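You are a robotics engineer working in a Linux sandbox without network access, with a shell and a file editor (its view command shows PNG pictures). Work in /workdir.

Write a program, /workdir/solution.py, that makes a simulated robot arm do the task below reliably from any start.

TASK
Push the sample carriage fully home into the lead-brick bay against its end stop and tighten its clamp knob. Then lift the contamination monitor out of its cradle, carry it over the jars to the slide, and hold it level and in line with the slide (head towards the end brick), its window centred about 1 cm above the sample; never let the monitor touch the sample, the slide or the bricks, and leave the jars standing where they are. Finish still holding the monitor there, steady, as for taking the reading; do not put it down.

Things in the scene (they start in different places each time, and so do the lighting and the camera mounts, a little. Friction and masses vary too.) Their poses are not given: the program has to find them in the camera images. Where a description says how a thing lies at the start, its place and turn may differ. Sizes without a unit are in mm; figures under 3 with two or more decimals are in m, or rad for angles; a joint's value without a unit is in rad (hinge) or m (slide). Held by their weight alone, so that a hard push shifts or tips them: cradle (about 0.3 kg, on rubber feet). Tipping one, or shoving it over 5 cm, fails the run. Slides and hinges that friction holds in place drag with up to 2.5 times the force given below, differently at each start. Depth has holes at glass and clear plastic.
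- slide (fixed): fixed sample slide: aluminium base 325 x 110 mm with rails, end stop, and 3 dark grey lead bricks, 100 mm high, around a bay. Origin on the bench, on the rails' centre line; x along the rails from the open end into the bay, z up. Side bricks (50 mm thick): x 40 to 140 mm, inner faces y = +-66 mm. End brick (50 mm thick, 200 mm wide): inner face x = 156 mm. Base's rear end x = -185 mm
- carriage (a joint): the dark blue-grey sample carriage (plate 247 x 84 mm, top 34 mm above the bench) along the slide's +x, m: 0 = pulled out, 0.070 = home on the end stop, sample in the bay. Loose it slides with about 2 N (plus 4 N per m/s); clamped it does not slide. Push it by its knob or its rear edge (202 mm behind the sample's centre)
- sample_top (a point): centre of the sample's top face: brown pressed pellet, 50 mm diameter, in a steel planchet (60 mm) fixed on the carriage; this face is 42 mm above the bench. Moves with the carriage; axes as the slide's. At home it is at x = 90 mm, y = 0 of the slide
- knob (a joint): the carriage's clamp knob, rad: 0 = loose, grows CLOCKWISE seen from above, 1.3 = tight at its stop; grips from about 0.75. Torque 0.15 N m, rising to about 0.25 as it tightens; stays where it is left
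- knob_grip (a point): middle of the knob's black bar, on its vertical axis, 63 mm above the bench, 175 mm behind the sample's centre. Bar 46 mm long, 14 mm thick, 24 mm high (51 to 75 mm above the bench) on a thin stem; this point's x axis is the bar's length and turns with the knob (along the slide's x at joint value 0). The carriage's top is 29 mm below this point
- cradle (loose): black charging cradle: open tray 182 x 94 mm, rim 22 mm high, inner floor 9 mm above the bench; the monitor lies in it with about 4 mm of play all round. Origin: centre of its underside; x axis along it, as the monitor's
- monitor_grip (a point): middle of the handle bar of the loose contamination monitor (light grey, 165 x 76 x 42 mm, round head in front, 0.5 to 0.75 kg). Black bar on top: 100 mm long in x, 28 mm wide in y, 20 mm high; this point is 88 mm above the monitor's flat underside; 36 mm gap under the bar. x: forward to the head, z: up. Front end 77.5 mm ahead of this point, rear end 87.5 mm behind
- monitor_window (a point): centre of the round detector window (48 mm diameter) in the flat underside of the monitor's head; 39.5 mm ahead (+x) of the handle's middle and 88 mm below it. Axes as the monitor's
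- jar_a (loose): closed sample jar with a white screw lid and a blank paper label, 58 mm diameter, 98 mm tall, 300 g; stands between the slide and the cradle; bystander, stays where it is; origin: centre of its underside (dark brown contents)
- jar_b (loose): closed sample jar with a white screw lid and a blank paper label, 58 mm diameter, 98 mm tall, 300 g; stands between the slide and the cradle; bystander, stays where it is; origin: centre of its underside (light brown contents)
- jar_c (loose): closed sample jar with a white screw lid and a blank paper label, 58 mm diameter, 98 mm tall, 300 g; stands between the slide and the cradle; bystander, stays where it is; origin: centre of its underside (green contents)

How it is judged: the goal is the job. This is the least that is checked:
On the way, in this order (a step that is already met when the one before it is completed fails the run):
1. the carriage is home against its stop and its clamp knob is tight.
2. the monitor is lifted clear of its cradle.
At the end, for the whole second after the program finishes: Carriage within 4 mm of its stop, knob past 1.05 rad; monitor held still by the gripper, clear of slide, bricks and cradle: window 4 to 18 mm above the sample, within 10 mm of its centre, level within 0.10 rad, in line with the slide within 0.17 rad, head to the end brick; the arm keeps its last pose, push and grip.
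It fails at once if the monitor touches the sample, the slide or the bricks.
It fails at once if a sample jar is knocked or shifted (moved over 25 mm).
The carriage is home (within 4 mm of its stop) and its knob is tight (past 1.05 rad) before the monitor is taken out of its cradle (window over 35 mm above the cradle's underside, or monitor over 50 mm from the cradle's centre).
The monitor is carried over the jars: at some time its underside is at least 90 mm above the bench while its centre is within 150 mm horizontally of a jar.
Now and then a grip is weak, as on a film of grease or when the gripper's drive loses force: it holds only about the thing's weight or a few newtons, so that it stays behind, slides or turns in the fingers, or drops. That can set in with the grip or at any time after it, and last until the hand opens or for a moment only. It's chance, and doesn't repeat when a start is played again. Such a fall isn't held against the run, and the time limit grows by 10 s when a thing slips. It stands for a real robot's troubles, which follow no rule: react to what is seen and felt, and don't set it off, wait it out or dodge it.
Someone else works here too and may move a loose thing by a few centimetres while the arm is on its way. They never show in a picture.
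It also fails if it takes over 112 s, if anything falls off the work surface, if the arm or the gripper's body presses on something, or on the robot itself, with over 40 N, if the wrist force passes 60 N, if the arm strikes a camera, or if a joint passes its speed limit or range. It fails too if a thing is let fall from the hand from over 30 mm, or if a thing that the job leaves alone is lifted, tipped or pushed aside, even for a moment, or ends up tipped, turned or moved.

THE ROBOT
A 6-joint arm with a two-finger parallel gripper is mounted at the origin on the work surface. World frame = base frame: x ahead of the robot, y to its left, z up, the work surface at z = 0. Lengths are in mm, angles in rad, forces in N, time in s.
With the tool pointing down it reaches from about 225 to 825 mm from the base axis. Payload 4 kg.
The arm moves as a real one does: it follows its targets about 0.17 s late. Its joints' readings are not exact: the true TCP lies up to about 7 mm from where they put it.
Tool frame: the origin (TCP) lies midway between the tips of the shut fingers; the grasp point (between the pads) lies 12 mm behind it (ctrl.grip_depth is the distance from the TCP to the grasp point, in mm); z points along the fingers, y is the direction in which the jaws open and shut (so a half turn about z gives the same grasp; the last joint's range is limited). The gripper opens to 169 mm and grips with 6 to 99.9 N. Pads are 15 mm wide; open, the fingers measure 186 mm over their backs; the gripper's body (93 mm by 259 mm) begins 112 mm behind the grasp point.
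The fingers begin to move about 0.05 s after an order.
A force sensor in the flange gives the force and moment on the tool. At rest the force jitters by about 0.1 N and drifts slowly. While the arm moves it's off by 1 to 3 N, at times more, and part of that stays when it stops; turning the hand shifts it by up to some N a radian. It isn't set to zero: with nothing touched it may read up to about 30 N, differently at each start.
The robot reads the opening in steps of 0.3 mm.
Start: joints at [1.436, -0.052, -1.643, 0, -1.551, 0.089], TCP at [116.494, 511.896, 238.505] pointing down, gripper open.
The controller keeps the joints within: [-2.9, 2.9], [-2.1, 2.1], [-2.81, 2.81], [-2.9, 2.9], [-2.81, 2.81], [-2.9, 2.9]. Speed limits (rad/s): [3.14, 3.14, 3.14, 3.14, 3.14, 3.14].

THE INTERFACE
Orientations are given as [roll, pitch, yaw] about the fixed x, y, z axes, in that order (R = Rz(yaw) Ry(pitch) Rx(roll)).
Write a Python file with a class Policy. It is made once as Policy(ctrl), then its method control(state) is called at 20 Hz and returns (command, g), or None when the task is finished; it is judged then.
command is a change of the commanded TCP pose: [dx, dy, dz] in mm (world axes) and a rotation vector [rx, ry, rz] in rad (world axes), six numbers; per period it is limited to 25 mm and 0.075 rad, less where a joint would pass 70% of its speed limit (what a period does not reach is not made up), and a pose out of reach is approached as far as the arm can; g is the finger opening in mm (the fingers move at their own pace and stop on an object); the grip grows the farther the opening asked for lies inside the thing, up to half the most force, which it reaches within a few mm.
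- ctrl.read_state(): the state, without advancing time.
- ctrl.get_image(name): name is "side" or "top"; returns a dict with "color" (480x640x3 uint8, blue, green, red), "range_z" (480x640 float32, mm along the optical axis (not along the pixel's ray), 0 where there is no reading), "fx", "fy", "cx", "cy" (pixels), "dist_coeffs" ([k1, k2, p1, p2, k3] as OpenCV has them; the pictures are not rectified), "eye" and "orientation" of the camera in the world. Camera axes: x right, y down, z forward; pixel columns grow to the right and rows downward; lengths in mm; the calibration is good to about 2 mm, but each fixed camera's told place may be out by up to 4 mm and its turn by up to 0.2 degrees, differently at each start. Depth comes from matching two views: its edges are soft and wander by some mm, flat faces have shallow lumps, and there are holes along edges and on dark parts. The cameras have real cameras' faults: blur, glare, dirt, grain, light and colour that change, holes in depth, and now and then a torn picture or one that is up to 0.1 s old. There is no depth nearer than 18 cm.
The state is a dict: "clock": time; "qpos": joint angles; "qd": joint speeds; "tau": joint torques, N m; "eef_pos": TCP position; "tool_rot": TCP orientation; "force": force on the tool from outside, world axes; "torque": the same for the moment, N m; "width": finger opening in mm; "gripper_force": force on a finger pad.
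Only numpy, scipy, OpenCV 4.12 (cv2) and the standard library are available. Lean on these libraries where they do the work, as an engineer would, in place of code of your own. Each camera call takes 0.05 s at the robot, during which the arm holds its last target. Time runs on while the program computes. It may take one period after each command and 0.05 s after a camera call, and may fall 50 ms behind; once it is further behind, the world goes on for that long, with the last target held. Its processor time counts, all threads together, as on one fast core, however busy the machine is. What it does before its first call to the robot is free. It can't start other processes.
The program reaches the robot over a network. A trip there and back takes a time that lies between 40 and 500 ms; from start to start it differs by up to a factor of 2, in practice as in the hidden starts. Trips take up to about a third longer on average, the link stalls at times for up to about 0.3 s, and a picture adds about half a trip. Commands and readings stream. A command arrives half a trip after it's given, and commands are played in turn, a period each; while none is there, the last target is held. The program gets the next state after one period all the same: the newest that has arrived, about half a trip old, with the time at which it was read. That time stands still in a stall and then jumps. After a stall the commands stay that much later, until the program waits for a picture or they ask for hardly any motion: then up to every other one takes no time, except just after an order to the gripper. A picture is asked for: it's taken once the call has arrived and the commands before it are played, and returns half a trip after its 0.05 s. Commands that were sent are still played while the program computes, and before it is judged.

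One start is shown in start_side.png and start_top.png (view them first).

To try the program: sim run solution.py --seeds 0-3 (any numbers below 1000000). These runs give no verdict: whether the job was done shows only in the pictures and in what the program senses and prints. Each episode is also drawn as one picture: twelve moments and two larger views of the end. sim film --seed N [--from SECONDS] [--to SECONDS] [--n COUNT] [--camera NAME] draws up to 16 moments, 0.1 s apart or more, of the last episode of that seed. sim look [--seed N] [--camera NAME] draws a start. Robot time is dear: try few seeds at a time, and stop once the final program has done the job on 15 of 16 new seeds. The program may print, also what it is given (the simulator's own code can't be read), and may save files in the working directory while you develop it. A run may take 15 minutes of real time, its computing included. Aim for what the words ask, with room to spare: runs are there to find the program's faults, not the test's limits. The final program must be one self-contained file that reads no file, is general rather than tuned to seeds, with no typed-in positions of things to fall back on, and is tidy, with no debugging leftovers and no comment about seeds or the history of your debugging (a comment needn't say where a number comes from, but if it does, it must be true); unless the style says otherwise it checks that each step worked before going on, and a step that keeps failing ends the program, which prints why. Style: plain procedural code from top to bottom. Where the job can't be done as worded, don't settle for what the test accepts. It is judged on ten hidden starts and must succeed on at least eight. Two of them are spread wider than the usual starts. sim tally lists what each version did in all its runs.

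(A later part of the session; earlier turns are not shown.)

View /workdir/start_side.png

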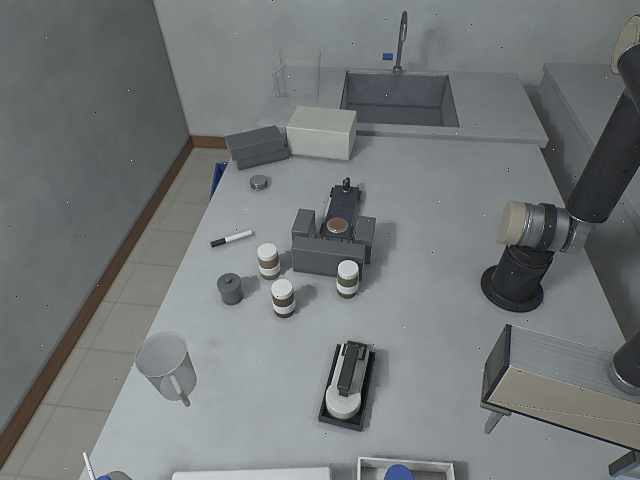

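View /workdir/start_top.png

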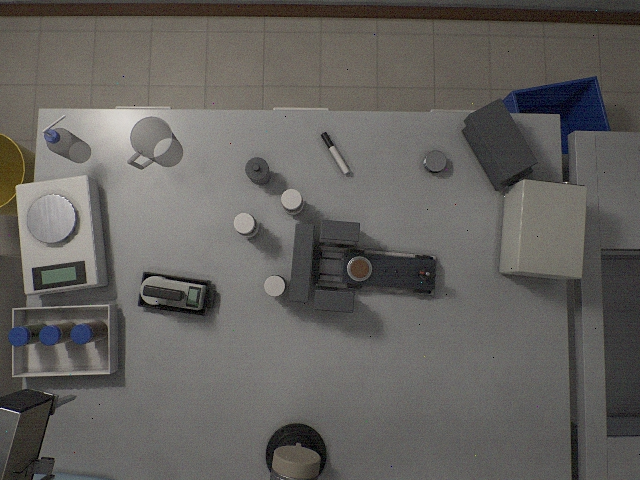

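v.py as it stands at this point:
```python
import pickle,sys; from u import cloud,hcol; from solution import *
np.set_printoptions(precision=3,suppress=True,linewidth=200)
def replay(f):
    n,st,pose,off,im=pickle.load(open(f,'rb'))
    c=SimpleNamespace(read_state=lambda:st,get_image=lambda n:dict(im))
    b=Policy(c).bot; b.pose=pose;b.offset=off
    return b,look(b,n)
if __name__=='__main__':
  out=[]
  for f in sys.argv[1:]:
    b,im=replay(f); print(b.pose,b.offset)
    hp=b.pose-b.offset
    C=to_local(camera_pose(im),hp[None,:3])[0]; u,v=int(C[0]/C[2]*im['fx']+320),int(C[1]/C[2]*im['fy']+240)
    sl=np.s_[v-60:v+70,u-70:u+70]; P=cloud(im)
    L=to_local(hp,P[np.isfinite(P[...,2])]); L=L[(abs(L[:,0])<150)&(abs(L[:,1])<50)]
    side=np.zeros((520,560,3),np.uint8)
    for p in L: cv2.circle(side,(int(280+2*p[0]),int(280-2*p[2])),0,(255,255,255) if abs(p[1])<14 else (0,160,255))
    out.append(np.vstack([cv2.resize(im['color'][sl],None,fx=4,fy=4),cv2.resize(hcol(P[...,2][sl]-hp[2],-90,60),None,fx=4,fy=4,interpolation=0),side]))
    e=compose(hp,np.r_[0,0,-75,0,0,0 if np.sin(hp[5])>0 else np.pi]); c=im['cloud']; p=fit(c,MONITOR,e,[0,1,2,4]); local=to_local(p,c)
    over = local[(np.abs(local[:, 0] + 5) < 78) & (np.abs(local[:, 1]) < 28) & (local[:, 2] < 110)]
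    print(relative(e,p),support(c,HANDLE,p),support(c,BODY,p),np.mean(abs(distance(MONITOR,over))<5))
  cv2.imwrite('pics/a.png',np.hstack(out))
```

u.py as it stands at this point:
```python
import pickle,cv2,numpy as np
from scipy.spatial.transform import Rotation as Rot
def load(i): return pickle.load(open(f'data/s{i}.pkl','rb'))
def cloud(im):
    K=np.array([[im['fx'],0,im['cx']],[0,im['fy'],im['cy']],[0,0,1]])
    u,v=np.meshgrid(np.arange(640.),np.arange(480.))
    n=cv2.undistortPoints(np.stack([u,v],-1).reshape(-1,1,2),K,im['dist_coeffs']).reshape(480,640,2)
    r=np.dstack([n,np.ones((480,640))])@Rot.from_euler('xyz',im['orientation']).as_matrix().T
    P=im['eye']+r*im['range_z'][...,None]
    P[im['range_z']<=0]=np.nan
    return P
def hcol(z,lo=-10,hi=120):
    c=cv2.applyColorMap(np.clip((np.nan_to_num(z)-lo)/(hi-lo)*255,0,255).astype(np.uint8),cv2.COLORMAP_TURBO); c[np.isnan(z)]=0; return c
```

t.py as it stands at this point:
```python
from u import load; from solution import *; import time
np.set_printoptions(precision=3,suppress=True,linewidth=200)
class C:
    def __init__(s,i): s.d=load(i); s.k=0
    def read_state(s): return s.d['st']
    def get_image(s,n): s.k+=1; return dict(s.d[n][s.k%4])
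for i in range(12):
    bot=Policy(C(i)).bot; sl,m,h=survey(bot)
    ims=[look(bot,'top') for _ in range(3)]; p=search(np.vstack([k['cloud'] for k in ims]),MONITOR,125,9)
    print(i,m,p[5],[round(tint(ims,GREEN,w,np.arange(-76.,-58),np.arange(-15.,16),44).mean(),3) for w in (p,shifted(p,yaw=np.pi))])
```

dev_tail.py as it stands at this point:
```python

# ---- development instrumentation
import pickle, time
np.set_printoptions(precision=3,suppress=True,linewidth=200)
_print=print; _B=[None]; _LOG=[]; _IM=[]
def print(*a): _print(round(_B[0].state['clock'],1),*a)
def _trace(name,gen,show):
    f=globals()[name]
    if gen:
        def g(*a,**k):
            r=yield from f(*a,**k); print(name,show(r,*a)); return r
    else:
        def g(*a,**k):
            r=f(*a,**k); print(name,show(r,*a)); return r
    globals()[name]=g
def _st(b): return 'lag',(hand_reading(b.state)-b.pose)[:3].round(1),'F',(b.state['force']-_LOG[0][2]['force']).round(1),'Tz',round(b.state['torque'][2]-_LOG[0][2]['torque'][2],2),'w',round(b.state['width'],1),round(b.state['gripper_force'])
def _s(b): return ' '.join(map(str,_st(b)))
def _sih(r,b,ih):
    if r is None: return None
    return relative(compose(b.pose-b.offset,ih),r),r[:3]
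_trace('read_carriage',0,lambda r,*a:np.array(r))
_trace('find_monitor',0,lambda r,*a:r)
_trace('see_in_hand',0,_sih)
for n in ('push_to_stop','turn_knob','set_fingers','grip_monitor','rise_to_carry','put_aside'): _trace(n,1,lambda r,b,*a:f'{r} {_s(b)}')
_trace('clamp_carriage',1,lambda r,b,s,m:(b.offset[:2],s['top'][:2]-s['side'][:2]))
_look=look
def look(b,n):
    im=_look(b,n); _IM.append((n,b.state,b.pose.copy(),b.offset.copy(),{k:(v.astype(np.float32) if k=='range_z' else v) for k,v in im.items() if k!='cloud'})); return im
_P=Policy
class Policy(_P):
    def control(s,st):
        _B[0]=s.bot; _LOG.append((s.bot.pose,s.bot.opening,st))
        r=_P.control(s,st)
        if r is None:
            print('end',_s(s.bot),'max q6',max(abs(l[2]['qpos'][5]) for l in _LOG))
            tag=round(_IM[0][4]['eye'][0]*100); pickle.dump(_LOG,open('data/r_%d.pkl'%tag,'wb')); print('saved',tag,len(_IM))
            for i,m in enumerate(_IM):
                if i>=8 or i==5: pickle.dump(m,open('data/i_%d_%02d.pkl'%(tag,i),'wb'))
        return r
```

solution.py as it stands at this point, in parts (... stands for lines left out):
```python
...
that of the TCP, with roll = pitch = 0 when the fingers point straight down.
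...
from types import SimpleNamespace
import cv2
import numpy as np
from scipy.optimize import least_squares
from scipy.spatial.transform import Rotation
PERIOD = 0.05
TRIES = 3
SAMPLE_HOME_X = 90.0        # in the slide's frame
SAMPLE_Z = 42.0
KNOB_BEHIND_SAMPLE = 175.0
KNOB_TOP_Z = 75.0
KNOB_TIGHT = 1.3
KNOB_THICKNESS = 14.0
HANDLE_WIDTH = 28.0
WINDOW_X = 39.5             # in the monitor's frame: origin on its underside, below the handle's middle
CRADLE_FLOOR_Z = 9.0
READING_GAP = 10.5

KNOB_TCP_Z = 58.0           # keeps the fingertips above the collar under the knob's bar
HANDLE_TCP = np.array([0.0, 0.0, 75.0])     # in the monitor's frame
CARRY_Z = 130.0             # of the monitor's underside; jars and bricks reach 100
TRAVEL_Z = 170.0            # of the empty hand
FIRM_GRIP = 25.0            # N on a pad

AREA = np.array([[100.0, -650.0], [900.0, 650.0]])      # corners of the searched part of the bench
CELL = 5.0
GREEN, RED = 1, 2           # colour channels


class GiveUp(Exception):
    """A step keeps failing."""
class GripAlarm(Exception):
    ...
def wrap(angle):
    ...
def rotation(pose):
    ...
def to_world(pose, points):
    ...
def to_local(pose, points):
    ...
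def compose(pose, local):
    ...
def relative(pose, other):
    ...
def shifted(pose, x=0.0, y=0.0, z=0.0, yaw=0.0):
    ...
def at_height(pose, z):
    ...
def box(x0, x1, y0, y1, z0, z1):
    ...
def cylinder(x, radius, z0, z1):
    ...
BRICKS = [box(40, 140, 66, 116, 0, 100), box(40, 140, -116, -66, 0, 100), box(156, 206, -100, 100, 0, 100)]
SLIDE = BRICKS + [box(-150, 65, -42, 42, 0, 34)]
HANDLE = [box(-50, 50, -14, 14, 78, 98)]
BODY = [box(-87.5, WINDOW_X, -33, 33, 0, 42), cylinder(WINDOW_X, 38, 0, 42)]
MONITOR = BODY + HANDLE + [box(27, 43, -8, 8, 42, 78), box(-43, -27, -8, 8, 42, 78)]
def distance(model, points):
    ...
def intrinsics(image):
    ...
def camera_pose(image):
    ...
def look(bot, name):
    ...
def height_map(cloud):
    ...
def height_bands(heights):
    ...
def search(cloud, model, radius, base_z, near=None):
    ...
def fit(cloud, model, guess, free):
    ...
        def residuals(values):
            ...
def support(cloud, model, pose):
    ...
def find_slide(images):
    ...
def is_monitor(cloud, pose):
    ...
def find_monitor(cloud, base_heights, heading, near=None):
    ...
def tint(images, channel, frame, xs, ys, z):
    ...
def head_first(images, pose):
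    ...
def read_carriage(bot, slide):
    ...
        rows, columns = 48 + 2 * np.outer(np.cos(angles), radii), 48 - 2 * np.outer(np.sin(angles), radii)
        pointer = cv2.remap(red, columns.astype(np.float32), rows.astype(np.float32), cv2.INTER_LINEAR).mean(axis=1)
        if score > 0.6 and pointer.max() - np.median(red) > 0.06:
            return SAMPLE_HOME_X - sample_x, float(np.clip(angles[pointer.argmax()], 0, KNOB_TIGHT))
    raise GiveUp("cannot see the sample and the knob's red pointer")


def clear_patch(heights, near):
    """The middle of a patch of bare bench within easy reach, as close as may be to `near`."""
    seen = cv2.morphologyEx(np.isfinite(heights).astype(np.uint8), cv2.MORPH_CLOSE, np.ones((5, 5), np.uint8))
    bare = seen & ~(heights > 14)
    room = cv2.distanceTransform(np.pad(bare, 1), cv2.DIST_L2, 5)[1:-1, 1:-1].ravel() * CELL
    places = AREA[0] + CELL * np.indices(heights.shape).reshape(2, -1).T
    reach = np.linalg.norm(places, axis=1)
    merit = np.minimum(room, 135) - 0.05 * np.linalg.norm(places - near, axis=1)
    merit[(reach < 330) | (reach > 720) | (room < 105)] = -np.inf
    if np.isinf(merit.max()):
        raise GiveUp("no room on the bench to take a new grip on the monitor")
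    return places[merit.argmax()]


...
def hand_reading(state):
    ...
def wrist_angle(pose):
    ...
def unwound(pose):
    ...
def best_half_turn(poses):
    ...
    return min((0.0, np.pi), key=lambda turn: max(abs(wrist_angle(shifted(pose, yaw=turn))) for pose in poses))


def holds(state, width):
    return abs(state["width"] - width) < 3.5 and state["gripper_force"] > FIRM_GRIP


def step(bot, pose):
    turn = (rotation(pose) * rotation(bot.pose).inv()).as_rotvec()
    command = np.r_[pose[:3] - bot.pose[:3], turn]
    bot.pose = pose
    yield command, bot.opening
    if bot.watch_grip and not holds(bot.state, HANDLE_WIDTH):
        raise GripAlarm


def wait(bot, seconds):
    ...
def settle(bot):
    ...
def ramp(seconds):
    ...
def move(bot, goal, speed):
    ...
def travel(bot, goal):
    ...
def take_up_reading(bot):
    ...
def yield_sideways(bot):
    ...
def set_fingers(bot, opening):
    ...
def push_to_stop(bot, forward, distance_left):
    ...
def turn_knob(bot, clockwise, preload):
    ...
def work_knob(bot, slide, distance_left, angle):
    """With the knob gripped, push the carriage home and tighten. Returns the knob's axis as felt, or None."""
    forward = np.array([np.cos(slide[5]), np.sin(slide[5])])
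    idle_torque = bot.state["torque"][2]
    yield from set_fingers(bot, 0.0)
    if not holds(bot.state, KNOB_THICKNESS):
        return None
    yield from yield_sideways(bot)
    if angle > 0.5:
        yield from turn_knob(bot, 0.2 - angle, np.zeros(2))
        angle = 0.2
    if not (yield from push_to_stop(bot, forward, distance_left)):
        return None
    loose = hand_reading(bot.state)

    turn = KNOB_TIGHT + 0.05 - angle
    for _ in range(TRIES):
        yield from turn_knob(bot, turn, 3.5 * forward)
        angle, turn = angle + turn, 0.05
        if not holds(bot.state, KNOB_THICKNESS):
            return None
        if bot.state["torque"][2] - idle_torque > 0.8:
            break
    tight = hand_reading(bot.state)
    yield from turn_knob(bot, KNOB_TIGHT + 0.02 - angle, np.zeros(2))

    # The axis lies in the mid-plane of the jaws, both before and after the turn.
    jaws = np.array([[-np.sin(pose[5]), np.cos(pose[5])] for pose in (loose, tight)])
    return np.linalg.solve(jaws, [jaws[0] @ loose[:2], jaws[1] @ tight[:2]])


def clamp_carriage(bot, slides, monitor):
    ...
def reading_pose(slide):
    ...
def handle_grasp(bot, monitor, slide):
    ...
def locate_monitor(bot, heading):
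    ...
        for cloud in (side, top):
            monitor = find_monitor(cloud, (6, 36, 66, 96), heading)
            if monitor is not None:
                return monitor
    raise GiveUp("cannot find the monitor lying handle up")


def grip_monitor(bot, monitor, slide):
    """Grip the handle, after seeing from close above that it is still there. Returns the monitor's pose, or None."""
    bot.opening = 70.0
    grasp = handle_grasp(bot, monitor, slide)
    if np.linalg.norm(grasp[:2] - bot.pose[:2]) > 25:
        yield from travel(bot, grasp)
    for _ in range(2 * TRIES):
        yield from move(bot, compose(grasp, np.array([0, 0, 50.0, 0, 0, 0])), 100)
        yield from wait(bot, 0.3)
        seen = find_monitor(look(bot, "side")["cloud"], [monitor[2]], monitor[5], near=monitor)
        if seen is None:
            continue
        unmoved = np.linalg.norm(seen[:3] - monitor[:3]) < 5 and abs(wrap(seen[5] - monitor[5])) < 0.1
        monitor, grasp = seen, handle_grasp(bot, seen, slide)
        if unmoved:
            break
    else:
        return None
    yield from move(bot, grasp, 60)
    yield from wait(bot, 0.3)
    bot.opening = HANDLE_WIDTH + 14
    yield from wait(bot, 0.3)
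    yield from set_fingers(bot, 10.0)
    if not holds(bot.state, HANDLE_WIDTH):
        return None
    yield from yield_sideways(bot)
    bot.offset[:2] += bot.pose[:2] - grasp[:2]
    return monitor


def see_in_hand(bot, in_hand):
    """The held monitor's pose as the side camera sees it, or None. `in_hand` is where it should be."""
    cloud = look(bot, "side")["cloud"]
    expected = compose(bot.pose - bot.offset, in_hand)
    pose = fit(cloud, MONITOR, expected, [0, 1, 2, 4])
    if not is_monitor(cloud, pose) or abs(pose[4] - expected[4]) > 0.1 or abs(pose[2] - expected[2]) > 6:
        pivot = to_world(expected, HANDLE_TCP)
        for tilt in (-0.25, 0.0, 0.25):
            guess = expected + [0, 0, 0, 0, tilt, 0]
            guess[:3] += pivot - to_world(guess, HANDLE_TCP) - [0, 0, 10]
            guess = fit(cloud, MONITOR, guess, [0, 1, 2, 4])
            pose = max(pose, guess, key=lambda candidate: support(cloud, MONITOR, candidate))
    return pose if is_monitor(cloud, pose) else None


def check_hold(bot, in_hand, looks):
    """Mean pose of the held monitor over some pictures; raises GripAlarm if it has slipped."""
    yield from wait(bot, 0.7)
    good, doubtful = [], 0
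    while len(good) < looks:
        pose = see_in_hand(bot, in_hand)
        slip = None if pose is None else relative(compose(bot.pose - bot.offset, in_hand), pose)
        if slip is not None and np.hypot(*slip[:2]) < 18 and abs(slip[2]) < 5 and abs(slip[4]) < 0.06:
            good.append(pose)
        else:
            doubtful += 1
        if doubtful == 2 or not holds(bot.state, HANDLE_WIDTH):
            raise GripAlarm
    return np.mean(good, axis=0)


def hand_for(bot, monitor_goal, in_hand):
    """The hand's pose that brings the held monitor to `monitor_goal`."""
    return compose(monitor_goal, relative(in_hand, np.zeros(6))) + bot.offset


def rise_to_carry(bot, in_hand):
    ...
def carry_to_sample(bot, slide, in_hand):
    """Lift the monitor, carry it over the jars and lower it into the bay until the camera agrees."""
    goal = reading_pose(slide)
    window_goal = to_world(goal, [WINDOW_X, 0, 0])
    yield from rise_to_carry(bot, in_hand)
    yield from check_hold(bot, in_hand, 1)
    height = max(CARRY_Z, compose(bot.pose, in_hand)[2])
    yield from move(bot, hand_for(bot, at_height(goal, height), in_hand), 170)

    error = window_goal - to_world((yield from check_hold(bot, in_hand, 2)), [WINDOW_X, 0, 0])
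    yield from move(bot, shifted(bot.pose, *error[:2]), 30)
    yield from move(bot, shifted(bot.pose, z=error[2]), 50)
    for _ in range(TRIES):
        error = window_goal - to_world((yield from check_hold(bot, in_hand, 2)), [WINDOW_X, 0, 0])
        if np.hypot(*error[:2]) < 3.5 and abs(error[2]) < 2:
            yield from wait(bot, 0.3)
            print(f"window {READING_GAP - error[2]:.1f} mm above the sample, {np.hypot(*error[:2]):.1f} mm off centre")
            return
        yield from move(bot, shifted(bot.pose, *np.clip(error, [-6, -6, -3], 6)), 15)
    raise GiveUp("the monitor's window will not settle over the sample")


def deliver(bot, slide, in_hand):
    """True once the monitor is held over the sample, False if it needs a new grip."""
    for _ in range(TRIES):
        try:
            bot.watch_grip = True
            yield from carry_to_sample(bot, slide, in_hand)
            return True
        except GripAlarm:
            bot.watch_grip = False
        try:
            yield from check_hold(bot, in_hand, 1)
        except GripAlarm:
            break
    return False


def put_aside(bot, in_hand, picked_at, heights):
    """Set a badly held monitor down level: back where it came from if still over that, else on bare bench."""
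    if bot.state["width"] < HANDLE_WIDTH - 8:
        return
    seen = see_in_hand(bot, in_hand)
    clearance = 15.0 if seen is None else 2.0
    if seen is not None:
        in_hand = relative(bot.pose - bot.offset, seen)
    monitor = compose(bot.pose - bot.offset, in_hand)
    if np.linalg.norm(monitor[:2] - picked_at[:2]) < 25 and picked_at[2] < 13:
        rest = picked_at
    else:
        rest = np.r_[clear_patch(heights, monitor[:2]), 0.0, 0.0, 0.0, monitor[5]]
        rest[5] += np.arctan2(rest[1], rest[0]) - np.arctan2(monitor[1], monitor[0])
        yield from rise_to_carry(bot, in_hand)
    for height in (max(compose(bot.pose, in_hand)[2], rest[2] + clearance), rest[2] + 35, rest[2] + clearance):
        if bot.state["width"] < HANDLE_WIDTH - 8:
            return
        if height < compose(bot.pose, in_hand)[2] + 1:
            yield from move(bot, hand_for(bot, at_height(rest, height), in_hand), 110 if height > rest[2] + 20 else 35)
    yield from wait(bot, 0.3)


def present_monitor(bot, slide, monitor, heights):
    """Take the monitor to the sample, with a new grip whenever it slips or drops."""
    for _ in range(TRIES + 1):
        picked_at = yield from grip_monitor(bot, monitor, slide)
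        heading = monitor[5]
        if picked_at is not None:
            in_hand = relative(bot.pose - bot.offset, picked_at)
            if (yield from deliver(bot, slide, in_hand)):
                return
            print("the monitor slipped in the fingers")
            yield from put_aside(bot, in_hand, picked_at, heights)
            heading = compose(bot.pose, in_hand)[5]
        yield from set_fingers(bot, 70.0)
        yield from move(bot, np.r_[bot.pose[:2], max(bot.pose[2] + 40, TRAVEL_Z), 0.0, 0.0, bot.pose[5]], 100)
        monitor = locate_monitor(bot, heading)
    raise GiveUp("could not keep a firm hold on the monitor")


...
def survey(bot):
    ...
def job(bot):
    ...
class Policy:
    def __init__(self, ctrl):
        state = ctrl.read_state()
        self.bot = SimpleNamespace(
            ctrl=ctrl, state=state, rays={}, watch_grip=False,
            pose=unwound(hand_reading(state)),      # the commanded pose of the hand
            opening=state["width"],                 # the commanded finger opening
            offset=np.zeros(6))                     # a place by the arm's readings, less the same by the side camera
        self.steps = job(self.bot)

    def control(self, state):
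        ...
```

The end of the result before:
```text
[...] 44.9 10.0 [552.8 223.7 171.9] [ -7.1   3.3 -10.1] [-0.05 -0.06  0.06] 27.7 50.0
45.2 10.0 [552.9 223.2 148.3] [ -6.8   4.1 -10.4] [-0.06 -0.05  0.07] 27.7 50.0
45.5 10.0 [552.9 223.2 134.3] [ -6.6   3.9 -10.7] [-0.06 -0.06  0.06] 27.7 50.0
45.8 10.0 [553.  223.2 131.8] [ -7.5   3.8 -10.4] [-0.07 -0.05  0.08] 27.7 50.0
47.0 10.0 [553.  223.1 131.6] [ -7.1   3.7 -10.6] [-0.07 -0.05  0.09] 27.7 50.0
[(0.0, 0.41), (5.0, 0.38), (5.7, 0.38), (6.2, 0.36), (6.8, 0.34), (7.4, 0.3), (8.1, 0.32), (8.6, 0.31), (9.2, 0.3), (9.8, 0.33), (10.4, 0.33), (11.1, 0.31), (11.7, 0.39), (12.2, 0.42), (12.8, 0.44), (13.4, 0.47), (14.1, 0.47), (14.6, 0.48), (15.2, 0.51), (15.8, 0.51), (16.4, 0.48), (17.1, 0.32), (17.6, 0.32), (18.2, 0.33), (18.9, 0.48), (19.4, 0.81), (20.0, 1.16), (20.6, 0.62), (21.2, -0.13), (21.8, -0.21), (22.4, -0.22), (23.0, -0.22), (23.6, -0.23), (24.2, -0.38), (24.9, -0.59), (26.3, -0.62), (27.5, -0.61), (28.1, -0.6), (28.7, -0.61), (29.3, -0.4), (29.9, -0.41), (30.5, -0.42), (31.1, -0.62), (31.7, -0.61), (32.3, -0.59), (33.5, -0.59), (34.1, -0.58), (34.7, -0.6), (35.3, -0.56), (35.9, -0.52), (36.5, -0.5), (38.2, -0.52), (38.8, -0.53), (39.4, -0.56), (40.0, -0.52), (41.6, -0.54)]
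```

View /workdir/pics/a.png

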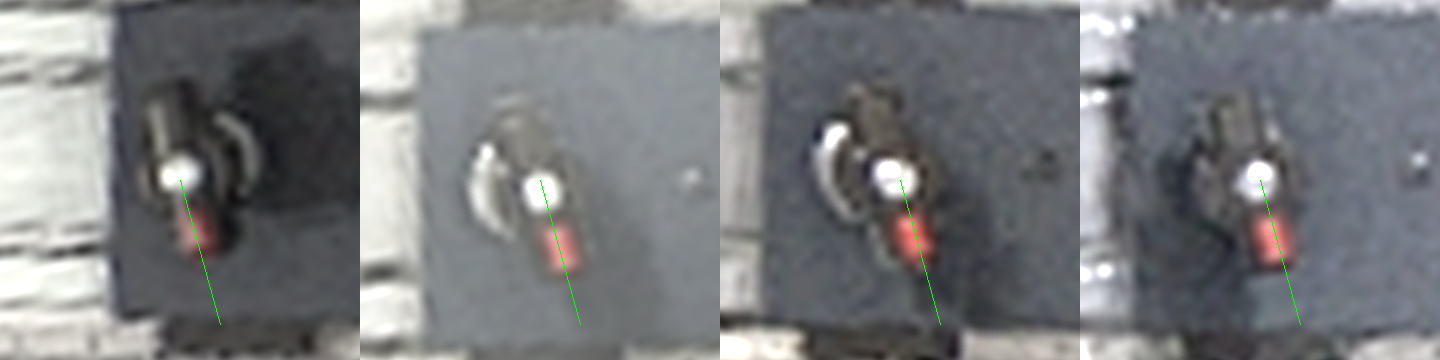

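```bash
cd /workdir; python3 - <<'E'
s=open('solution.py').read()
def between(a,b,new):
    global s
    i=s.index(a); j=s.index(b,i); s=s[:i]+new+s[j:]
def rep(a,b):
    global s
    assert s.count(a)==1,a; s=s.replace(a,b)
between('def tint(','def clear_patch(','''def plan_view(images, frame, xs, ys, z):
    """The pictures' mean colour on a grid at height z in `frame`; rows go with xs."""
    grid = np.stack(np.meshgrid(xs, ys, [z], indexing="ij"), axis=-1).reshape(-1, 3)
    image = images[0]
    pixels = cv2.projectPoints(to_local(camera_pose(image), to_world(frame, grid)), np.zeros(3), np.zeros(3),
                               intrinsics(image), image["dist_coeffs"])[0]
    pixels = pixels.reshape(len(xs), len(ys), 2).astype(np.float32)
    return np.mean([cv2.remap(shot["color"], pixels, None, cv2.INTER_LINEAR) for shot in images], axis=0)


def tint(colour, channel):
    """How much one colour channel stands out, whatever the brightness."""
    total = colour.sum(axis=2)
    return ((3 * colour[..., channel] - total) / (total + 30)).astype(np.float32)


def head_first(images, pose):
    """The monitor's pose the right way round: its green display is at the rear."""
    xs, ys = np.arange(-76.0, -58.0), np.arange(-15.0, 16.0)
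    return max((pose, shifted(pose, yaw=np.pi)),
               key=lambda way: tint(plan_view(images, way, xs, ys, 44.0), GREEN).mean())


def find_sample(images, slide):
    """The brown pellet's x and y in the slide's frame, or None."""
    xs, ys, half = np.arange(-30.0, 140.0), np.arange(-42.0, 43.0), 34
    disc = np.hypot(*(np.indices((2 * half + 1, 2 * half + 1)) - half)) < 25
    match = cv2.matchTemplate(tint(plan_view(images, slide, xs, ys, SAMPLE_Z), RED), disc.astype(np.float32),
                              cv2.TM_CCOEFF_NORMED)
    _, score, _, (column, row) = cv2.minMaxLoc(match)
    return (xs[row + half], ys[column + half]) if score > 0.6 else None


def find_knob_angle(images, slide, x, y):
    """The angle of the knob near x, y, from its white hub to its red pointer, or None."""
    around = np.arange(-8.0, 8.5, 0.5)
    bright = cv2.GaussianBlur(plan_view(images, slide, x + around, y + around, KNOB_TOP_Z).sum(axis=2), (0, 0), 4)
    bright[np.hypot(around[:, None], around) > 5] = 0
    _, _, _, (column, row) = cv2.minMaxLoc(bright)
    x, y = x + around[row], y + around[column]

    around = np.arange(-24.0, 24.5, 0.5)
    red = cv2.GaussianBlur(tint(plan_view(images, slide, x + around, y + around, KNOB_TOP_Z), RED), (0, 0), 4)
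    angles, radii = np.arange(-0.3, 1.7, 0.01), np.arange(11.0, 19.0)
    along, across = np.outer(np.cos(angles), radii), -np.outer(np.sin(angles), radii)
    pointer = red[np.searchsorted(around, along - 0.25), np.searchsorted(around, across - 0.25)].mean(axis=1)
    return angles[pointer.argmax()] if pointer.max() - np.median(red) > 0.06 else None


def read_carriage(bot, slide):
    """From the top camera: how far the carriage is from home, and the knob's angle."""
    for _ in range(TRIES):
        images = [look(bot, "top") for _ in range(2)]
        sample = find_sample(images, slide)
        if sample is None:
            continue
        angle = find_knob_angle(images, slide, sample[0] - KNOB_BEHIND_SAMPLE, sample[1])
        if angle is not None:
            return SAMPLE_HOME_X - sample[0], np.clip(angle, 0, KNOB_TIGHT)
    raise GiveUp("cannot see the sample and the knob's red pointer")


''')
rep('''    idle_torque = bot.state["torque"][2]
''','')
between('    turn = KNOB_TIGHT + 0.05 - angle','    # The axis lies','''    yield from turn_knob(bot, KNOB_TIGHT - angle, 3.5 * forward)
    beyond = 0.0
    for _ in range(TRIES):
        if not holds(bot.state, KNOB_THICKNESS):
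            return None
        torque = bot.state["torque"][2]
        yield from turn_knob(bot, 0.05, 3.5 * forward)
        beyond += 0.05
        if bot.state["torque"][2] - torque > STOP_TORQUE_RISE:
            break
    else:
        return None
    tight = hand_reading(bot.state)
    yield from turn_knob(bot, 0.02 - beyond, np.zeros(2))

''')
rep('FIRM_GRIP = 25.0            # N on a pad\n','FIRM_GRIP = 25.0            # N on a pad\nSTOP_TORQUE_RISE = 0.2      # N m over one small turn: the knob is against its stop\n')
rep('CARRY_Z = 130.0','CARRY_Z = 135.0')
rep('''def step(bot, pose):
''','''def handle_held_firmly(state):
    return holds(state, HANDLE_WIDTH)


def handle_between_fingers(state):
    return state["width"] > HANDLE_WIDTH - 6


def step(bot, pose):
    """Send one command; raises GripAlarm if the state that comes back fails the test in bot.watch."""
''')
rep('if bot.watch_grip and not holds(bot.state, HANDLE_WIDTH):','if bot.watch and not bot.watch(bot.state):')
rep('watch_grip=False,','watch=None,')
between('def grip_monitor(','def see_in_hand(','''def has_moved(before, after):
    return np.linalg.norm(after[:3] - before[:3]) > 6 or abs(wrap(after[5] - before[5])) > 0.12


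def grip_monitor(bot, monitor, slide):
    """Grip the handle, looking on the way down whether it is still there. Returns the monitor's pose, or None."""
    bot.opening = 70.0
    grasp = handle_grasp(bot, monitor, slide)
    if np.linalg.norm(grasp[:2] - bot.pose[:2]) > 25:
        yield from travel(bot, grasp)
    hover = 45.0
    for _ in range(2 * TRIES):
        yield from move(bot, compose(grasp, np.array([0, 0, hover, 0, 0, 0])), 100)
        yield from wait(bot, 0.3)
        seen = find_monitor(look(bot, "side")["cloud"], [monitor[2]], monitor[5], near=monitor)
        if seen is None:
            hover = min(hover + 60, 165)        # the hand may be hiding it
            continue
        moved = has_moved(monitor, seen)
        monitor, grasp = seen, handle_grasp(bot, seen, slide)
        if not moved:
            break
    else:
        return None
    yield from move(bot, grasp, 60)
    yield from wait(bot, 0.3)
    seen = find_monitor(look(bot, "side")["cloud"], [monitor[2]], monitor[5], near=monitor)
    if seen is not None and has_moved(monitor, seen):
        return None
    yield from set_fingers(bot, 10.0)
    if not handle_held_firmly(bot.state):
        return None
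    yield from yield_sideways(bot)
    bot.offset[:2] += bot.pose[:2] - grasp[:2]
    return monitor


''')
between('def check_hold(','def hand_for(','''def has_slipped(bot, in_hand, seen):
    slip = relative(compose(bot.pose - bot.offset, in_hand), seen)
    return np.hypot(*slip[:2]) > 18 or abs(slip[2]) > 6 or abs(slip[4]) > 0.06


def check_hold(bot, in_hand):
    """Raise GripAlarm if the grip feels weak or two pictures in a row show a slip."""
    yield from wait(bot, 0.7)
    for _ in range(2):
        seen = see_in_hand(bot, in_hand)
        if handle_held_firmly(bot.state) and (seen is None or not has_slipped(bot, in_hand, seen)):
            return
    raise GripAlarm


def window_error(bot, in_hand, goal):
    """The shift that takes the window to its place at `goal`, from two pictures that show a sound hold."""
    yield from wait(bot, 0.7)
    windows, doubtful = [], 0
    while len(windows) < 2:
        seen = see_in_hand(bot, in_hand)
        if seen is None or has_slipped(bot, in_hand, seen):
            doubtful += 1
        else:
            windows.append(to_world(seen, [WINDOW_X, 0, 0]))
        if doubtful == 2 or not handle_held_firmly(bot.state):
            raise GripAlarm
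    return to_world(goal, [WINDOW_X, 0, 0]) - np.mean(windows, axis=0)


''')
rep('''    window_goal = to_world(goal, [WINDOW_X, 0, 0])
''','')
s=s.replace('error = window_goal - to_world((yield from check_hold(bot, in_hand, 2)), [WINDOW_X, 0, 0])','error = yield from window_error(bot, in_hand, goal)').replace('check_hold(bot, in_hand, 1)','check_hold(bot, in_hand)')
rep('bot.watch_grip = True','bot.watch = handle_held_firmly'); rep('bot.watch_grip = False','bot.watch = None')
between('def put_aside(','def present_monitor(','''def set_down(bot, in_hand, picked_at, heights):
    """Set a badly held monitor down level: back where it came from if still over that, else on bare bench."""
    seen = see_in_hand(bot, in_hand)
    if seen is not None:
        in_hand = relative(bot.pose - bot.offset, seen)
    monitor = compose(bot.pose - bot.offset, in_hand)
    if np.linalg.norm(monitor[:2] - picked_at[:2]) < 25 and picked_at[2] < CRADLE_FLOOR_Z + 4:
        rest = picked_at
    else:
        rest = np.r_[clear_patch(heights, monitor[:2]), 0.0, 0.0, 0.0, monitor[5]]
        rest[5] += np.arctan2(rest[1], rest[0]) - np.arctan2(monitor[1], monitor[0])
        yield from rise_to_carry(bot, in_hand)
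    height = compose(bot.pose, in_hand)[2]
    if height > rest[2] + 30:
        yield from move(bot, hand_for(bot, at_height(rest, height), in_hand), 130)
        # Pause while the fingertips would still clear the handle, had the monitor dropped meanwhile.
        yield from move(bot, hand_for(bot, shifted(rest, z=28), in_hand), 80)
        yield from wait(bot, 0.6)
    yield from move(bot, hand_for(bot, shifted(rest, z=12 if seen is None else 2), in_hand), 40)
    yield from wait(bot, 0.3)


''')
rep('''            yield from put_aside(bot, in_hand, picked_at, heights)
''','''            bot.watch = handle_between_fingers
            try:
                yield from set_down(bot, in_hand, picked_at, heights)
            except GripAlarm:
                print("the monitor dropped out of the fingers")
            bot.watch = None
''')
open('solution.py','w').write(s)
d=open('dev_tail.py').read().replace("'put_aside'","'set_down'").replace("_trace('find_monitor'","_trace('find_knob_angle',0,lambda r,*a:r)\n_trace('find_monitor'")
open('dev_tail.py','w').write(d)
E
cat > t.py <<'E'
import glob; from v import *; from u import load
for f in sorted(glob.glob('data/i_*_08.pkl')):
    b,im=replay(f); b,im2=replay(f.replace('_08','_09')); c=im['cloud']; sl=fit(c,BRICKS,search(c,SLIDE,240,0.),[0,1,2,5])
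    s=find_sample([im,im2],sl); print(f,s,find_knob_angle([im,im2],sl,s[0]-175,s[1]))
class C:
    def __init__(s,i): s.d=load(i); s.k=0
    def read_state(s): return s.d['st']
    def get_image(s,n): s.k+=1; return dict(s.d[n][s.k%4])
for i in range(12):
    bot=Policy(C(i)).bot; sl,m,h=survey(bot); print(i,np.array(read_carriage(bot,sl['top'])),np.array(read_carriage(bot,sl['top'])),'tallest',np.nanpercentile(h[40:,:],99.8).round())
E
python3 t.py
cat > fault_tail.py <<'E'

_P2=Policy
class Policy(_P2):
    done=False; n=0
    def control(s,st):
        b=s.bot; carrying=b.watch is handle_held_firmly
        if not hasattr(s,'p0') and carrying: s.p0=b.pose.copy()
        far=np.linalg.norm(b.pose[:2]-s.p0[:2]) if hasattr(s,'p0') else 0
        trig={'weak':carrying and far>200,'lift':carrying and b.pose[2]>92,'drop':carrying and far>FAR,'nudge':carrying and far>330,'knob':b.opening==0 and st['gripper_force']>40}.get(FAULT,False)
        if not s.done and (s.n or trig):
            if s.n==0: print('FAULT',FAULT)
            s.n+=1
            if b.opening>40: s.done=True
        on=s.n and not s.done
        b.fake=on and FAULT in('weak',)
        if b.fake: st=dict(st,gripper_force=14.)
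        r=_P2.control(s,st)
        if r is None or not on: return r
        if FAULT in('lift','drop') and s.n<8: return r[0],33.
        if FAULT=='nudge' and s.n<2: return r[0],27.9
        if FAULT=='knob' and s.n>40 and b.opening<20: return r[0],15.
        return r
_look2=look
def look(b,n):
    im=_look2(b,n)
    if getattr(b,'fake',0): b.state=dict(b.state,gripper_force=14.)
    return im
if FAULT=='moved':
    _sv=survey
    def survey(b):
        a,m,h=_sv(b); return a,shifted(m,35,-30,0,0.3),h
E
mk(){ (cat solution.py dev_tail.py; echo "FAULT='$1'; FAR=${2:-60}"; cat fault_tail.py) > f_$1.py; }; mk weak; mk lift; mk drop 120; mk knob; mk moved; mk nudge
F='-e drawn -e printed -e rise_to -e find_knob'
sim run f_weak.py --seeds 14 | grep -v $F; sim run f_lift.py --seeds 15 | grep -v $F;  sim run f_moved.py --seeds 16 | grep -v $F; sim run f_knob.py --seeds 17 | grep -v $F
```

```text
data/i_42653_08.pkl (np.float64(92.0), np.float64(0.0)) 1.3800000000000014
data/i_43625_08.pkl (np.float64(90.0), np.float64(1.0)) 1.2200000000000013
data/i_43729_08.pkl (np.float64(93.0), np.float64(2.0)) 1.5200000000000016
data/i_44884_08.pkl (np.float64(90.0), np.float64(0.0)) 1.1600000000000013
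data/i_46019_08.pkl (np.float64(89.0), np.float64(-1.0)) 1.2500000000000013
data/i_46251_08.pkl (np.float64(89.0), np.float64(0.0)) 1.4300000000000015
data/i_46485_08.pkl (np.float64(89.0), np.float64(0.0)) 1.3900000000000015
data/i_46620_08.pkl (np.float64(90.0), np.float64(1.0)) 1.2700000000000014
0 [70.   0.3] [70.   0.3] tallest 135.0
1 [44.    0.08] [44.    0.08] tallest 133.0
2 [52.    0.07] [52.    0.07] tallest 131.0
3 [48.    0.34] [48.    0.34] tallest 131.0
4 [39.    0.35] [39.    0.35] tallest 134.0
5 [50.    0.07] [51.   0.1] tallest 131.0
6 [55.    0.18] [55.    0.18] tallest 133.0
7 [42.    0.31] [42.    0.31] tallest 133.0
8 [41.    0.32] [41.    0.32] tallest 130.0
9 [65.   0.3] [65.   0.3] tallest 131.0
10 [62.    0.09] [62.    0.06] tallest 133.0
11 [49.    0.41] [49.    0.41] tallest 131.0
seed 14: ran (62.43 s, 2.74 s of it while the program computed)
  peaks (forces smoothed over 0.04 s; joint_speed as a share of its limit): {'wrist_N': 23.15, 'joint_speed': 0.36}
    2.0 find_monitor [588.004 316.114   9.707  -0.      0.      2.24 ]
    3.8 read_carriage [46.  0.]
    3.8 carriage 46 mm from home, knob at 0.00 rad
    12.7 set_fingers None lag [ 2.   1.6 -0.1] F [ 3.5 -0.5  1.3] Tz -0.01 w 14.2 48
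    16.5 push_to_stop True lag [ 1.6 -6.6 -0.1] F [ 13.2 -10.5  -5.4] Tz 0.08 w 14.2 48
    20.2 turn_knob None lag [ 1.5 -4.5  0.4] F [10.1 -7.7 -2.7] Tz 0.82 w 13.9 50
    21.4 turn_knob None lag [ 1.1 -3.7  0.4] F [ 9.1 -6.9 -1.5] Tz 1.3 w 13.9 51
    22.6 turn_knob None lag [ 0.3 -1.1  0.3] F [ 6.1 -3.   1.6] Tz 0.61 w 13.9 50
    23.7 set_fingers None lag [-0.8  0.5 -0.2] F [ 1.   1.1 -0.3] Tz 0.23 w 54.0 0
    28.2 read_carriage [-2.    1.26]
    28.2 carriage home, knob tight
    28.2 clamp_carriage (array([ 2.332, -1.582]), array([-1.644,  2.139]))
    29.2 find_monitor [588.414 315.801   9.36    0.      0.      2.261]
    30.8 find_monitor [589.225 316.381   9.14    0.      0.      2.283]
    32.4 set_fingers None lag [0.1 0.1 0.1] F [2.1 4.4 1.7] Tz 0.05 w 27.5 50
    32.8 grip_monitor [588.414 315.801   9.36    0.      0.      2.261] lag [-0.   0.   0.1] F [2.7 5.  1.7] Tz 0.05 w 27.5 50
    35.6 see_in_hand (array([ 0.423,  1.405, -0.149,  0.   ,  0.005,  0.   ]), array([587.061, 315.232, 134.851]))
    37.0 FAULT weak
    38.1 see_in_hand (array([0.606, 0.296, 0.876, 0.   , 0.004, 0.   ]), array([550.769, 114.43 , 135.876]))
    38.5 see_in_hand (array([0.355, 1.073, 0.523, 0.   , 0.016, 0.   ]), array([550.21 , 113.834, 135.523]))
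    38.5 the monitor slipped in the fingers
    39.0 see_in_hand (array([ 1.275,  1.034,  0.744, -0.   ,  0.007, -0.   ]), array([549.8  , 114.659, 135.744]))
    42.7 set_down None lag [-0.2 -0.1  1.4] F [-0.   0.8 -6.7] Tz 0.04 w 27.7 14
    43.8 set_fingers None lag [0.4 0.  0.3] F [ 0.2  0.9 -0. ] Tz 0.03 w 69.9 0
    45.4 find_monitor [458.395 183.806  -0.51    0.      0.      2.219]
    47.0 find_monitor [458.905 183.859   0.073  -0.     -0.      2.22 ]
    48.6 find_monitor [459.983 184.053  -0.261  -0.      0.      2.204]
    49.8 set_fingers None lag [-0.8  0.1 -0.2] F [-0.6  2.8  1.2] Tz 0.06 w 27.7 50
    50.2 grip_monitor [458.905 183.859   0.073  -0.     -0.      2.22 ] lag [-0.  -0.  -0.2] F [-0.6  3.1  2.1] Tz 0.05 w 27.7 50
    53.2 see_in_hand (array([-0.623,  2.939,  0.042,  0.   ,  0.014,  0.   ]), array([456.94 , 181.586, 135.042]))
    56.7 see_in_hand (array([ 2.218,  1.165, -1.165, -0.   , -0.004,  0.   ]), array([ 486.242, -229.53 ,  133.835]))
    57.1 see_in_hand (array([ 1.261,  1.278, -0.344, -0.   ,  0.013, -0.   ]), array([ 486.307, -230.491,  134.656]))
    60.2 see_in_hand (array([ 2.229,  3.323, -1.369,  0.   ,  0.006,  0.   ]), array([ 485.639, -231.4  ,   51.502]))
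    60.6 see_in_hand (array([ 2.266,  2.256, -0.96 ,  0.   , -0.002, -0.   ]), array([ 486.681, -231.167,   51.912]))
    60.9 window 10.2 mm above the sample, 1.6 mm off centre
    60.9 end lag [ 0.   0.1 -0.1] F [ 0.3  1.6 -6.2] Tz 0.12 w 27.7 50 max q6 2.1904554655579394
    60.9 saved 45964 25
1 run
seed 15: ran (58.98 s, 3.12 s of it while the program computed)
  peaks (forces smoothed over 0.04 s; joint_speed as a share of its limit): {'wrist_N': 22.11, 'joint_speed': 0.56}
    3.3 find_monitor [ 415.104 -217.565    9.605    0.       0.       1.386]
    5.6 read_carriage [42.  0.]
    5.6 carriage 42 mm from home, knob at 0.00 rad
    12.6 set_fingers None lag [ 7.2 -2.1  0. ] F [16.4 -0.5 -6.7] Tz 0.16 w 13.9 50
    17.5 push_to_stop True lag [ -2.7 -11.1  -0.2] F [ -6.8 -15.5  13.6] Tz 0.22 w 13.9 50
    21.1 turn_knob None lag [-0.9 -3.   0.3] F [-1.3 -6.7  9.7] Tz 0.34 w 13.9 50
    22.3 turn_knob None lag [-0.8 -3.3  0.3] F [-1.  -6.8  8.7] Tz 0.93 w 13.9 52
    23.5 turn_knob None lag [-0.2 -0.9  0.3] F [ 1.3 -5.2  8.3] Tz 0.39 w 13.9 50
    24.8 set_fingers None lag [-0.7  1.2 -0.4] F [ 1.2 -3.2 -0.4] Tz -0.18 w 54.0 0
    28.9 read_carriage [0.   1.17]
    28.9 carriage home, knob tight
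    28.9 clamp_carriage (array([ 8.423, -0.084]), array([1.753, 0.56 ]))
    30.1 find_monitor [ 415.778 -217.95    11.264    0.      -0.       1.362]
    31.8 find_monitor [ 413.591 -217.981   10.314    0.      -0.       1.351]
    33.1 set_fingers None lag [-0.4  0.2 -0.2] F [-0.9  0.6  2.6] Tz 0.01 w 27.7 50
    33.5 grip_monitor [ 415.778 -217.95    11.264    0.      -0.       1.362] lag [-0.  -0.  -0.2] F [-0.8  0.7  2.8] Tz 0.01 w 27.7 50
    33.7 FAULT lift
    35.5 see_in_hand None
    36.2 see_in_hand None
    36.2 the monitor slipped in the fingers
    36.9 see_in_hand None
    37.1 the monitor dropped out of the fingers
    38.2 set_fingers None lag [-0.2 -0.1 -0.2] F [-0.   0.3  0.7] Tz 0.01 w 69.9 0
    39.8 find_monitor [ 413.851 -216.71    10.437    0.       0.       1.363]
    41.5 find_monitor [ 414.287 -216.544   10.517    0.      -0.       1.38 ]
    43.2 find_monitor [ 413.383 -216.127    9.569    0.      -0.       1.333]
    44.5 set_fingers None lag [ 0.   0.  -0.2] F [0.3 0.4 1. ] Tz 0.01 w 27.7 50
    44.9 grip_monitor [ 414.287 -216.544   10.517    0.      -0.       1.38 ] lag [ 0.  -0.  -0.2] F [0.5 0.4 0.7] Tz -0.01 w 27.7 50
    47.9 see_in_hand (array([ 0.965, -2.35 , -2.01 , -0.   , -0.005,  0.   ]), array([ 416.777, -216.042,  132.99 ]))
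    52.4 see_in_hand (array([-6.776, -1.69 , -1.396,  0.   ,  0.01 ,  0.   ]), array([559.743, 296.58 , 133.604]))
    53.0 see_in_hand (array([-6.668, -1.243, -1.583,  0.   ,  0.009,  0.   ]), array([559.333, 296.788, 133.417]))
    56.3 see_in_hand (array([-6.647, -0.427, -1.52 , -0.   ,  0.014, -0.   ]), array([558.667, 303.877,  52.594]))
    57.0 see_in_hand (array([-6.351, -0.94 , -1.033, -0.   ,  0.02 , -0.   ]), array([559.235, 304.046,  53.081]))
    57.3 window 10.4 mm above the sample, 0.8 mm off centre
    57.3 end lag [-0.1 -0.  -0.2] F [ 0.1 -0.  -5.2] Tz -0.0 w 27.7 50 max q6 1.7683932480542646
    57.3 saved 43452 24
1 run
seed 16: ran (52.55 s, 2.01 s of it while the program computed)
  peaks (forces smoothed over 0.04 s; joint_speed as a share of its limit): {'wrist_N': 15.95, 'joint_speed': 0.4}
    3.4 find_monitor [530.972 335.721   9.614  -0.      0.      2.258]
    5.7 read_carriage [47.    0.31]
    5.7 carriage 47 mm from home, knob at 0.31 rad
    14.9 set_fingers None lag [ 2.9  0.3 -0. ] F [ 4.3 -1.1 -1.1] Tz 0.03 w 14.2 48
    18.7 push_to_stop True lag [-0.5 -6.8 -0. ] F [  7.7 -12.9  -4.4] Tz 0.11 w 14.2 48
    21.7 turn_knob None lag [-0.4 -3.1  0.3] F [ 0.2 -3.8  6.3] Tz 0.39 w 14.2 50
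    22.9 turn_knob None lag [-0.3 -3.3  0.3] F [-0.2 -3.4  5.9] Tz 0.4 w 14.2 50
    24.1 turn_knob None lag [-0.3 -3.4  0.3] F [ 0.1 -3.2  4.6] Tz 0.77 w 14.4 52
    25.3 turn_knob None lag [-0.1 -1.   0.3] F [ 0.5 -2.2  2.8] Tz -0.19 w 14.2 48
    26.6 set_fingers None lag [-1.1  0.5 -0.2] F [-4.5  3.2 -0.4] Tz -0.13 w 54.0 0
    31.6 read_carriage [-2.    1.23]
    31.6 carriage home, knob tight
    31.6 clamp_carriage (array([-0.177,  2.923]), array([-7.111,  1.003]))
    33.0 find_monitor [530.975 335.296   9.951  -0.      0.      2.251]
    34.5 find_monitor [530.757 335.812   9.793  -0.     -0.      2.257]
    36.2 find_monitor [530.767 336.587   9.916  -0.      0.      2.3  ]
    37.5 set_fingers None lag [1.2 1.  0.2] F [-2.   9.2  5.1] Tz -0.29 w 27.7 50
    37.9 grip_monitor [530.757 335.812   9.793  -0.     -0.      2.257] lag [ 0.  -0.   0.2] F [-2.   9.   5.5] Tz -0.27 w 27.7 50
    41.0 see_in_hand (array([-0.07 ,  1.06 ,  0.225, -0.   ,  0.029, -0.   ]), array([529.981, 335.086, 135.225]))
    45.8 see_in_hand (array([ 1.492, -2.006,  1.079,  0.   , -0.008,  0.   ]), array([ 473.717, -262.505,  136.079]))
    46.5 see_in_hand (array([ 2.197, -2.48 ,  0.648, -0.   , -0.01 ,  0.   ]), array([ 474.246, -261.84 ,  135.648]))
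    49.9 see_in_hand (array([ 3.08 , -1.063, -0.139, -0.   , -0.007,  0.   ]), array([ 470.522, -262.506,   51.433]))
    50.5 see_in_hand (array([ 3.079, -1.655, -0.433, -0.   , -0.011,  0.   ]), array([ 471.111, -262.554,   51.139]))
    50.9 window 9.4 mm above the sample, 1.5 mm off centre
    50.9 end lag [-0.   0.1 -0.1] F [-2.   9.1 -6.2] Tz -0.31 w 27.7 50 max q6 1.8852068675940623
    50.9 saved 44057 18
1 run
seed 17: ran (67.14 s, 1.82 s of it while the program computed)
  peaks (forces smoothed over 0.04 s; joint_speed as a share of its limit): {'wrist_N': 16.05, 'joint_speed': 0.24}
    3.4 find_monitor [ 422.259 -319.704    9.118    0.       0.       1.628]
    5.7 read_carriage [41.    0.46]
    5.7 carriage 41 mm from home, knob at 0.46 rad
    12.7 FAULT knob
    13.2 set_fingers None lag [ 5.1 -3.2 -0. ] F [13.3 -2.1 -5.3] Tz 0.21 w 15.3 44
    16.9 push_to_stop False lag [-0.9 -9.2 -0.2] F [  3.4 -13.6   5.6] Tz 0.21 w 15.6 23
    18.2 set_fingers None lag [-0.9  2.3 -0.8] F [0.7 0.3 0.2] Tz 0.13 w 54.0 0
    23.8 read_carriage [1.   0.46]
    23.8 carriage 1 mm from home, knob at 0.46 rad
    31.7 set_fingers None lag [ 4.7 -3.6  0.1] F [10.1 -0.4 -1.2] Tz 0.21 w 14.4 47
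    34.5 push_to_stop True lag [-0.6 -8.6 -0.1] F [ 2.8 -8.7  6.1] Tz 0.27 w 14.4 47
    37.1 turn_knob None lag [-1.1 -2.   0.3] F [ 1.3 -1.9  9.4] Tz 0.75 w 14.4 49
    38.3 turn_knob None lag [-0.5 -2.8  0.4] F [ 2.9 -2.9  8.7] Tz 0.79 w 14.4 49
    39.5 turn_knob None lag [-0.4 -3.1  0.4] F [ 3.9 -3.4  9. ] Tz 0.84 w 14.7 49
    40.7 turn_knob None lag [-0.3 -3.3  0.4] F [ 2.6 -3.5  8.4] Tz 1.4 w 15.0 54
    41.9 turn_knob None lag [-0.  -1.1  0.4] F [ 3.2 -2.9  8.5] Tz 0.19 w 14.2 46
    43.2 set_fingers None lag [-0.4  1.3 -0.1] F [ 3.1 -1.3  0.3] Tz 0.29 w 54.0 0
    47.6 read_carriage [1.  1.3]
    47.6 carriage home, knob tight
    47.6 clamp_carriage (array([3.864, 2.822]), array([-5.829,  7.041]))
    48.9 find_monitor [ 422.097 -319.867    8.5      0.       0.       1.601]
    50.7 find_monitor [ 422.706 -318.691    9.847    0.       0.       1.573]
    51.9 set_fingers None lag [-0.4  0.1 -0.1] F [ 1.5 -4.   1.1] Tz -0.26 w 27.7 50
    52.3 grip_monitor [ 422.097 -319.867    8.5      0.       0.       1.601] lag [ 0.  -0.  -0.1] F [ 1.7 -4.3  0.9] Tz -0.27 w 27.7 50
    55.4 see_in_hand (array([-1.458,  1.513,  0.739,  0.   ,  0.012,  0.   ]), array([ 420.629, -321.369,  135.739]))
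    60.4 see_in_hand (array([-3.323, -0.416,  1.961,  0.   ,  0.035,  0.   ]), array([634.482, 266.959, 136.961]))
    61.1 see_in_hand (array([-3.431, -1.138,  1.816,  0.   ,  0.027,  0.   ]), array([635.194, 266.8  , 136.816]))
    64.5 see_in_hand (array([-3.801, -0.254,  2.083,  0.   ,  0.014,  0.   ]), array([633.749, 269.936,  53.764]))
    65.1 see_in_hand (array([-4.389,  0.114,  2.074,  0.   ,  0.02 ,  0.   ]), array([633.342, 269.375,  53.755]))
    65.5 window 11.2 mm above the sample, 1.0 mm off centre
    65.5 end lag [-0.  -0.  -0.1] F [ 1.  -5.1 -5.4] Tz -0.29 w 27.7 50 max q6 2.1181537298572177
    65.5 saved 46736 19
1 run
```

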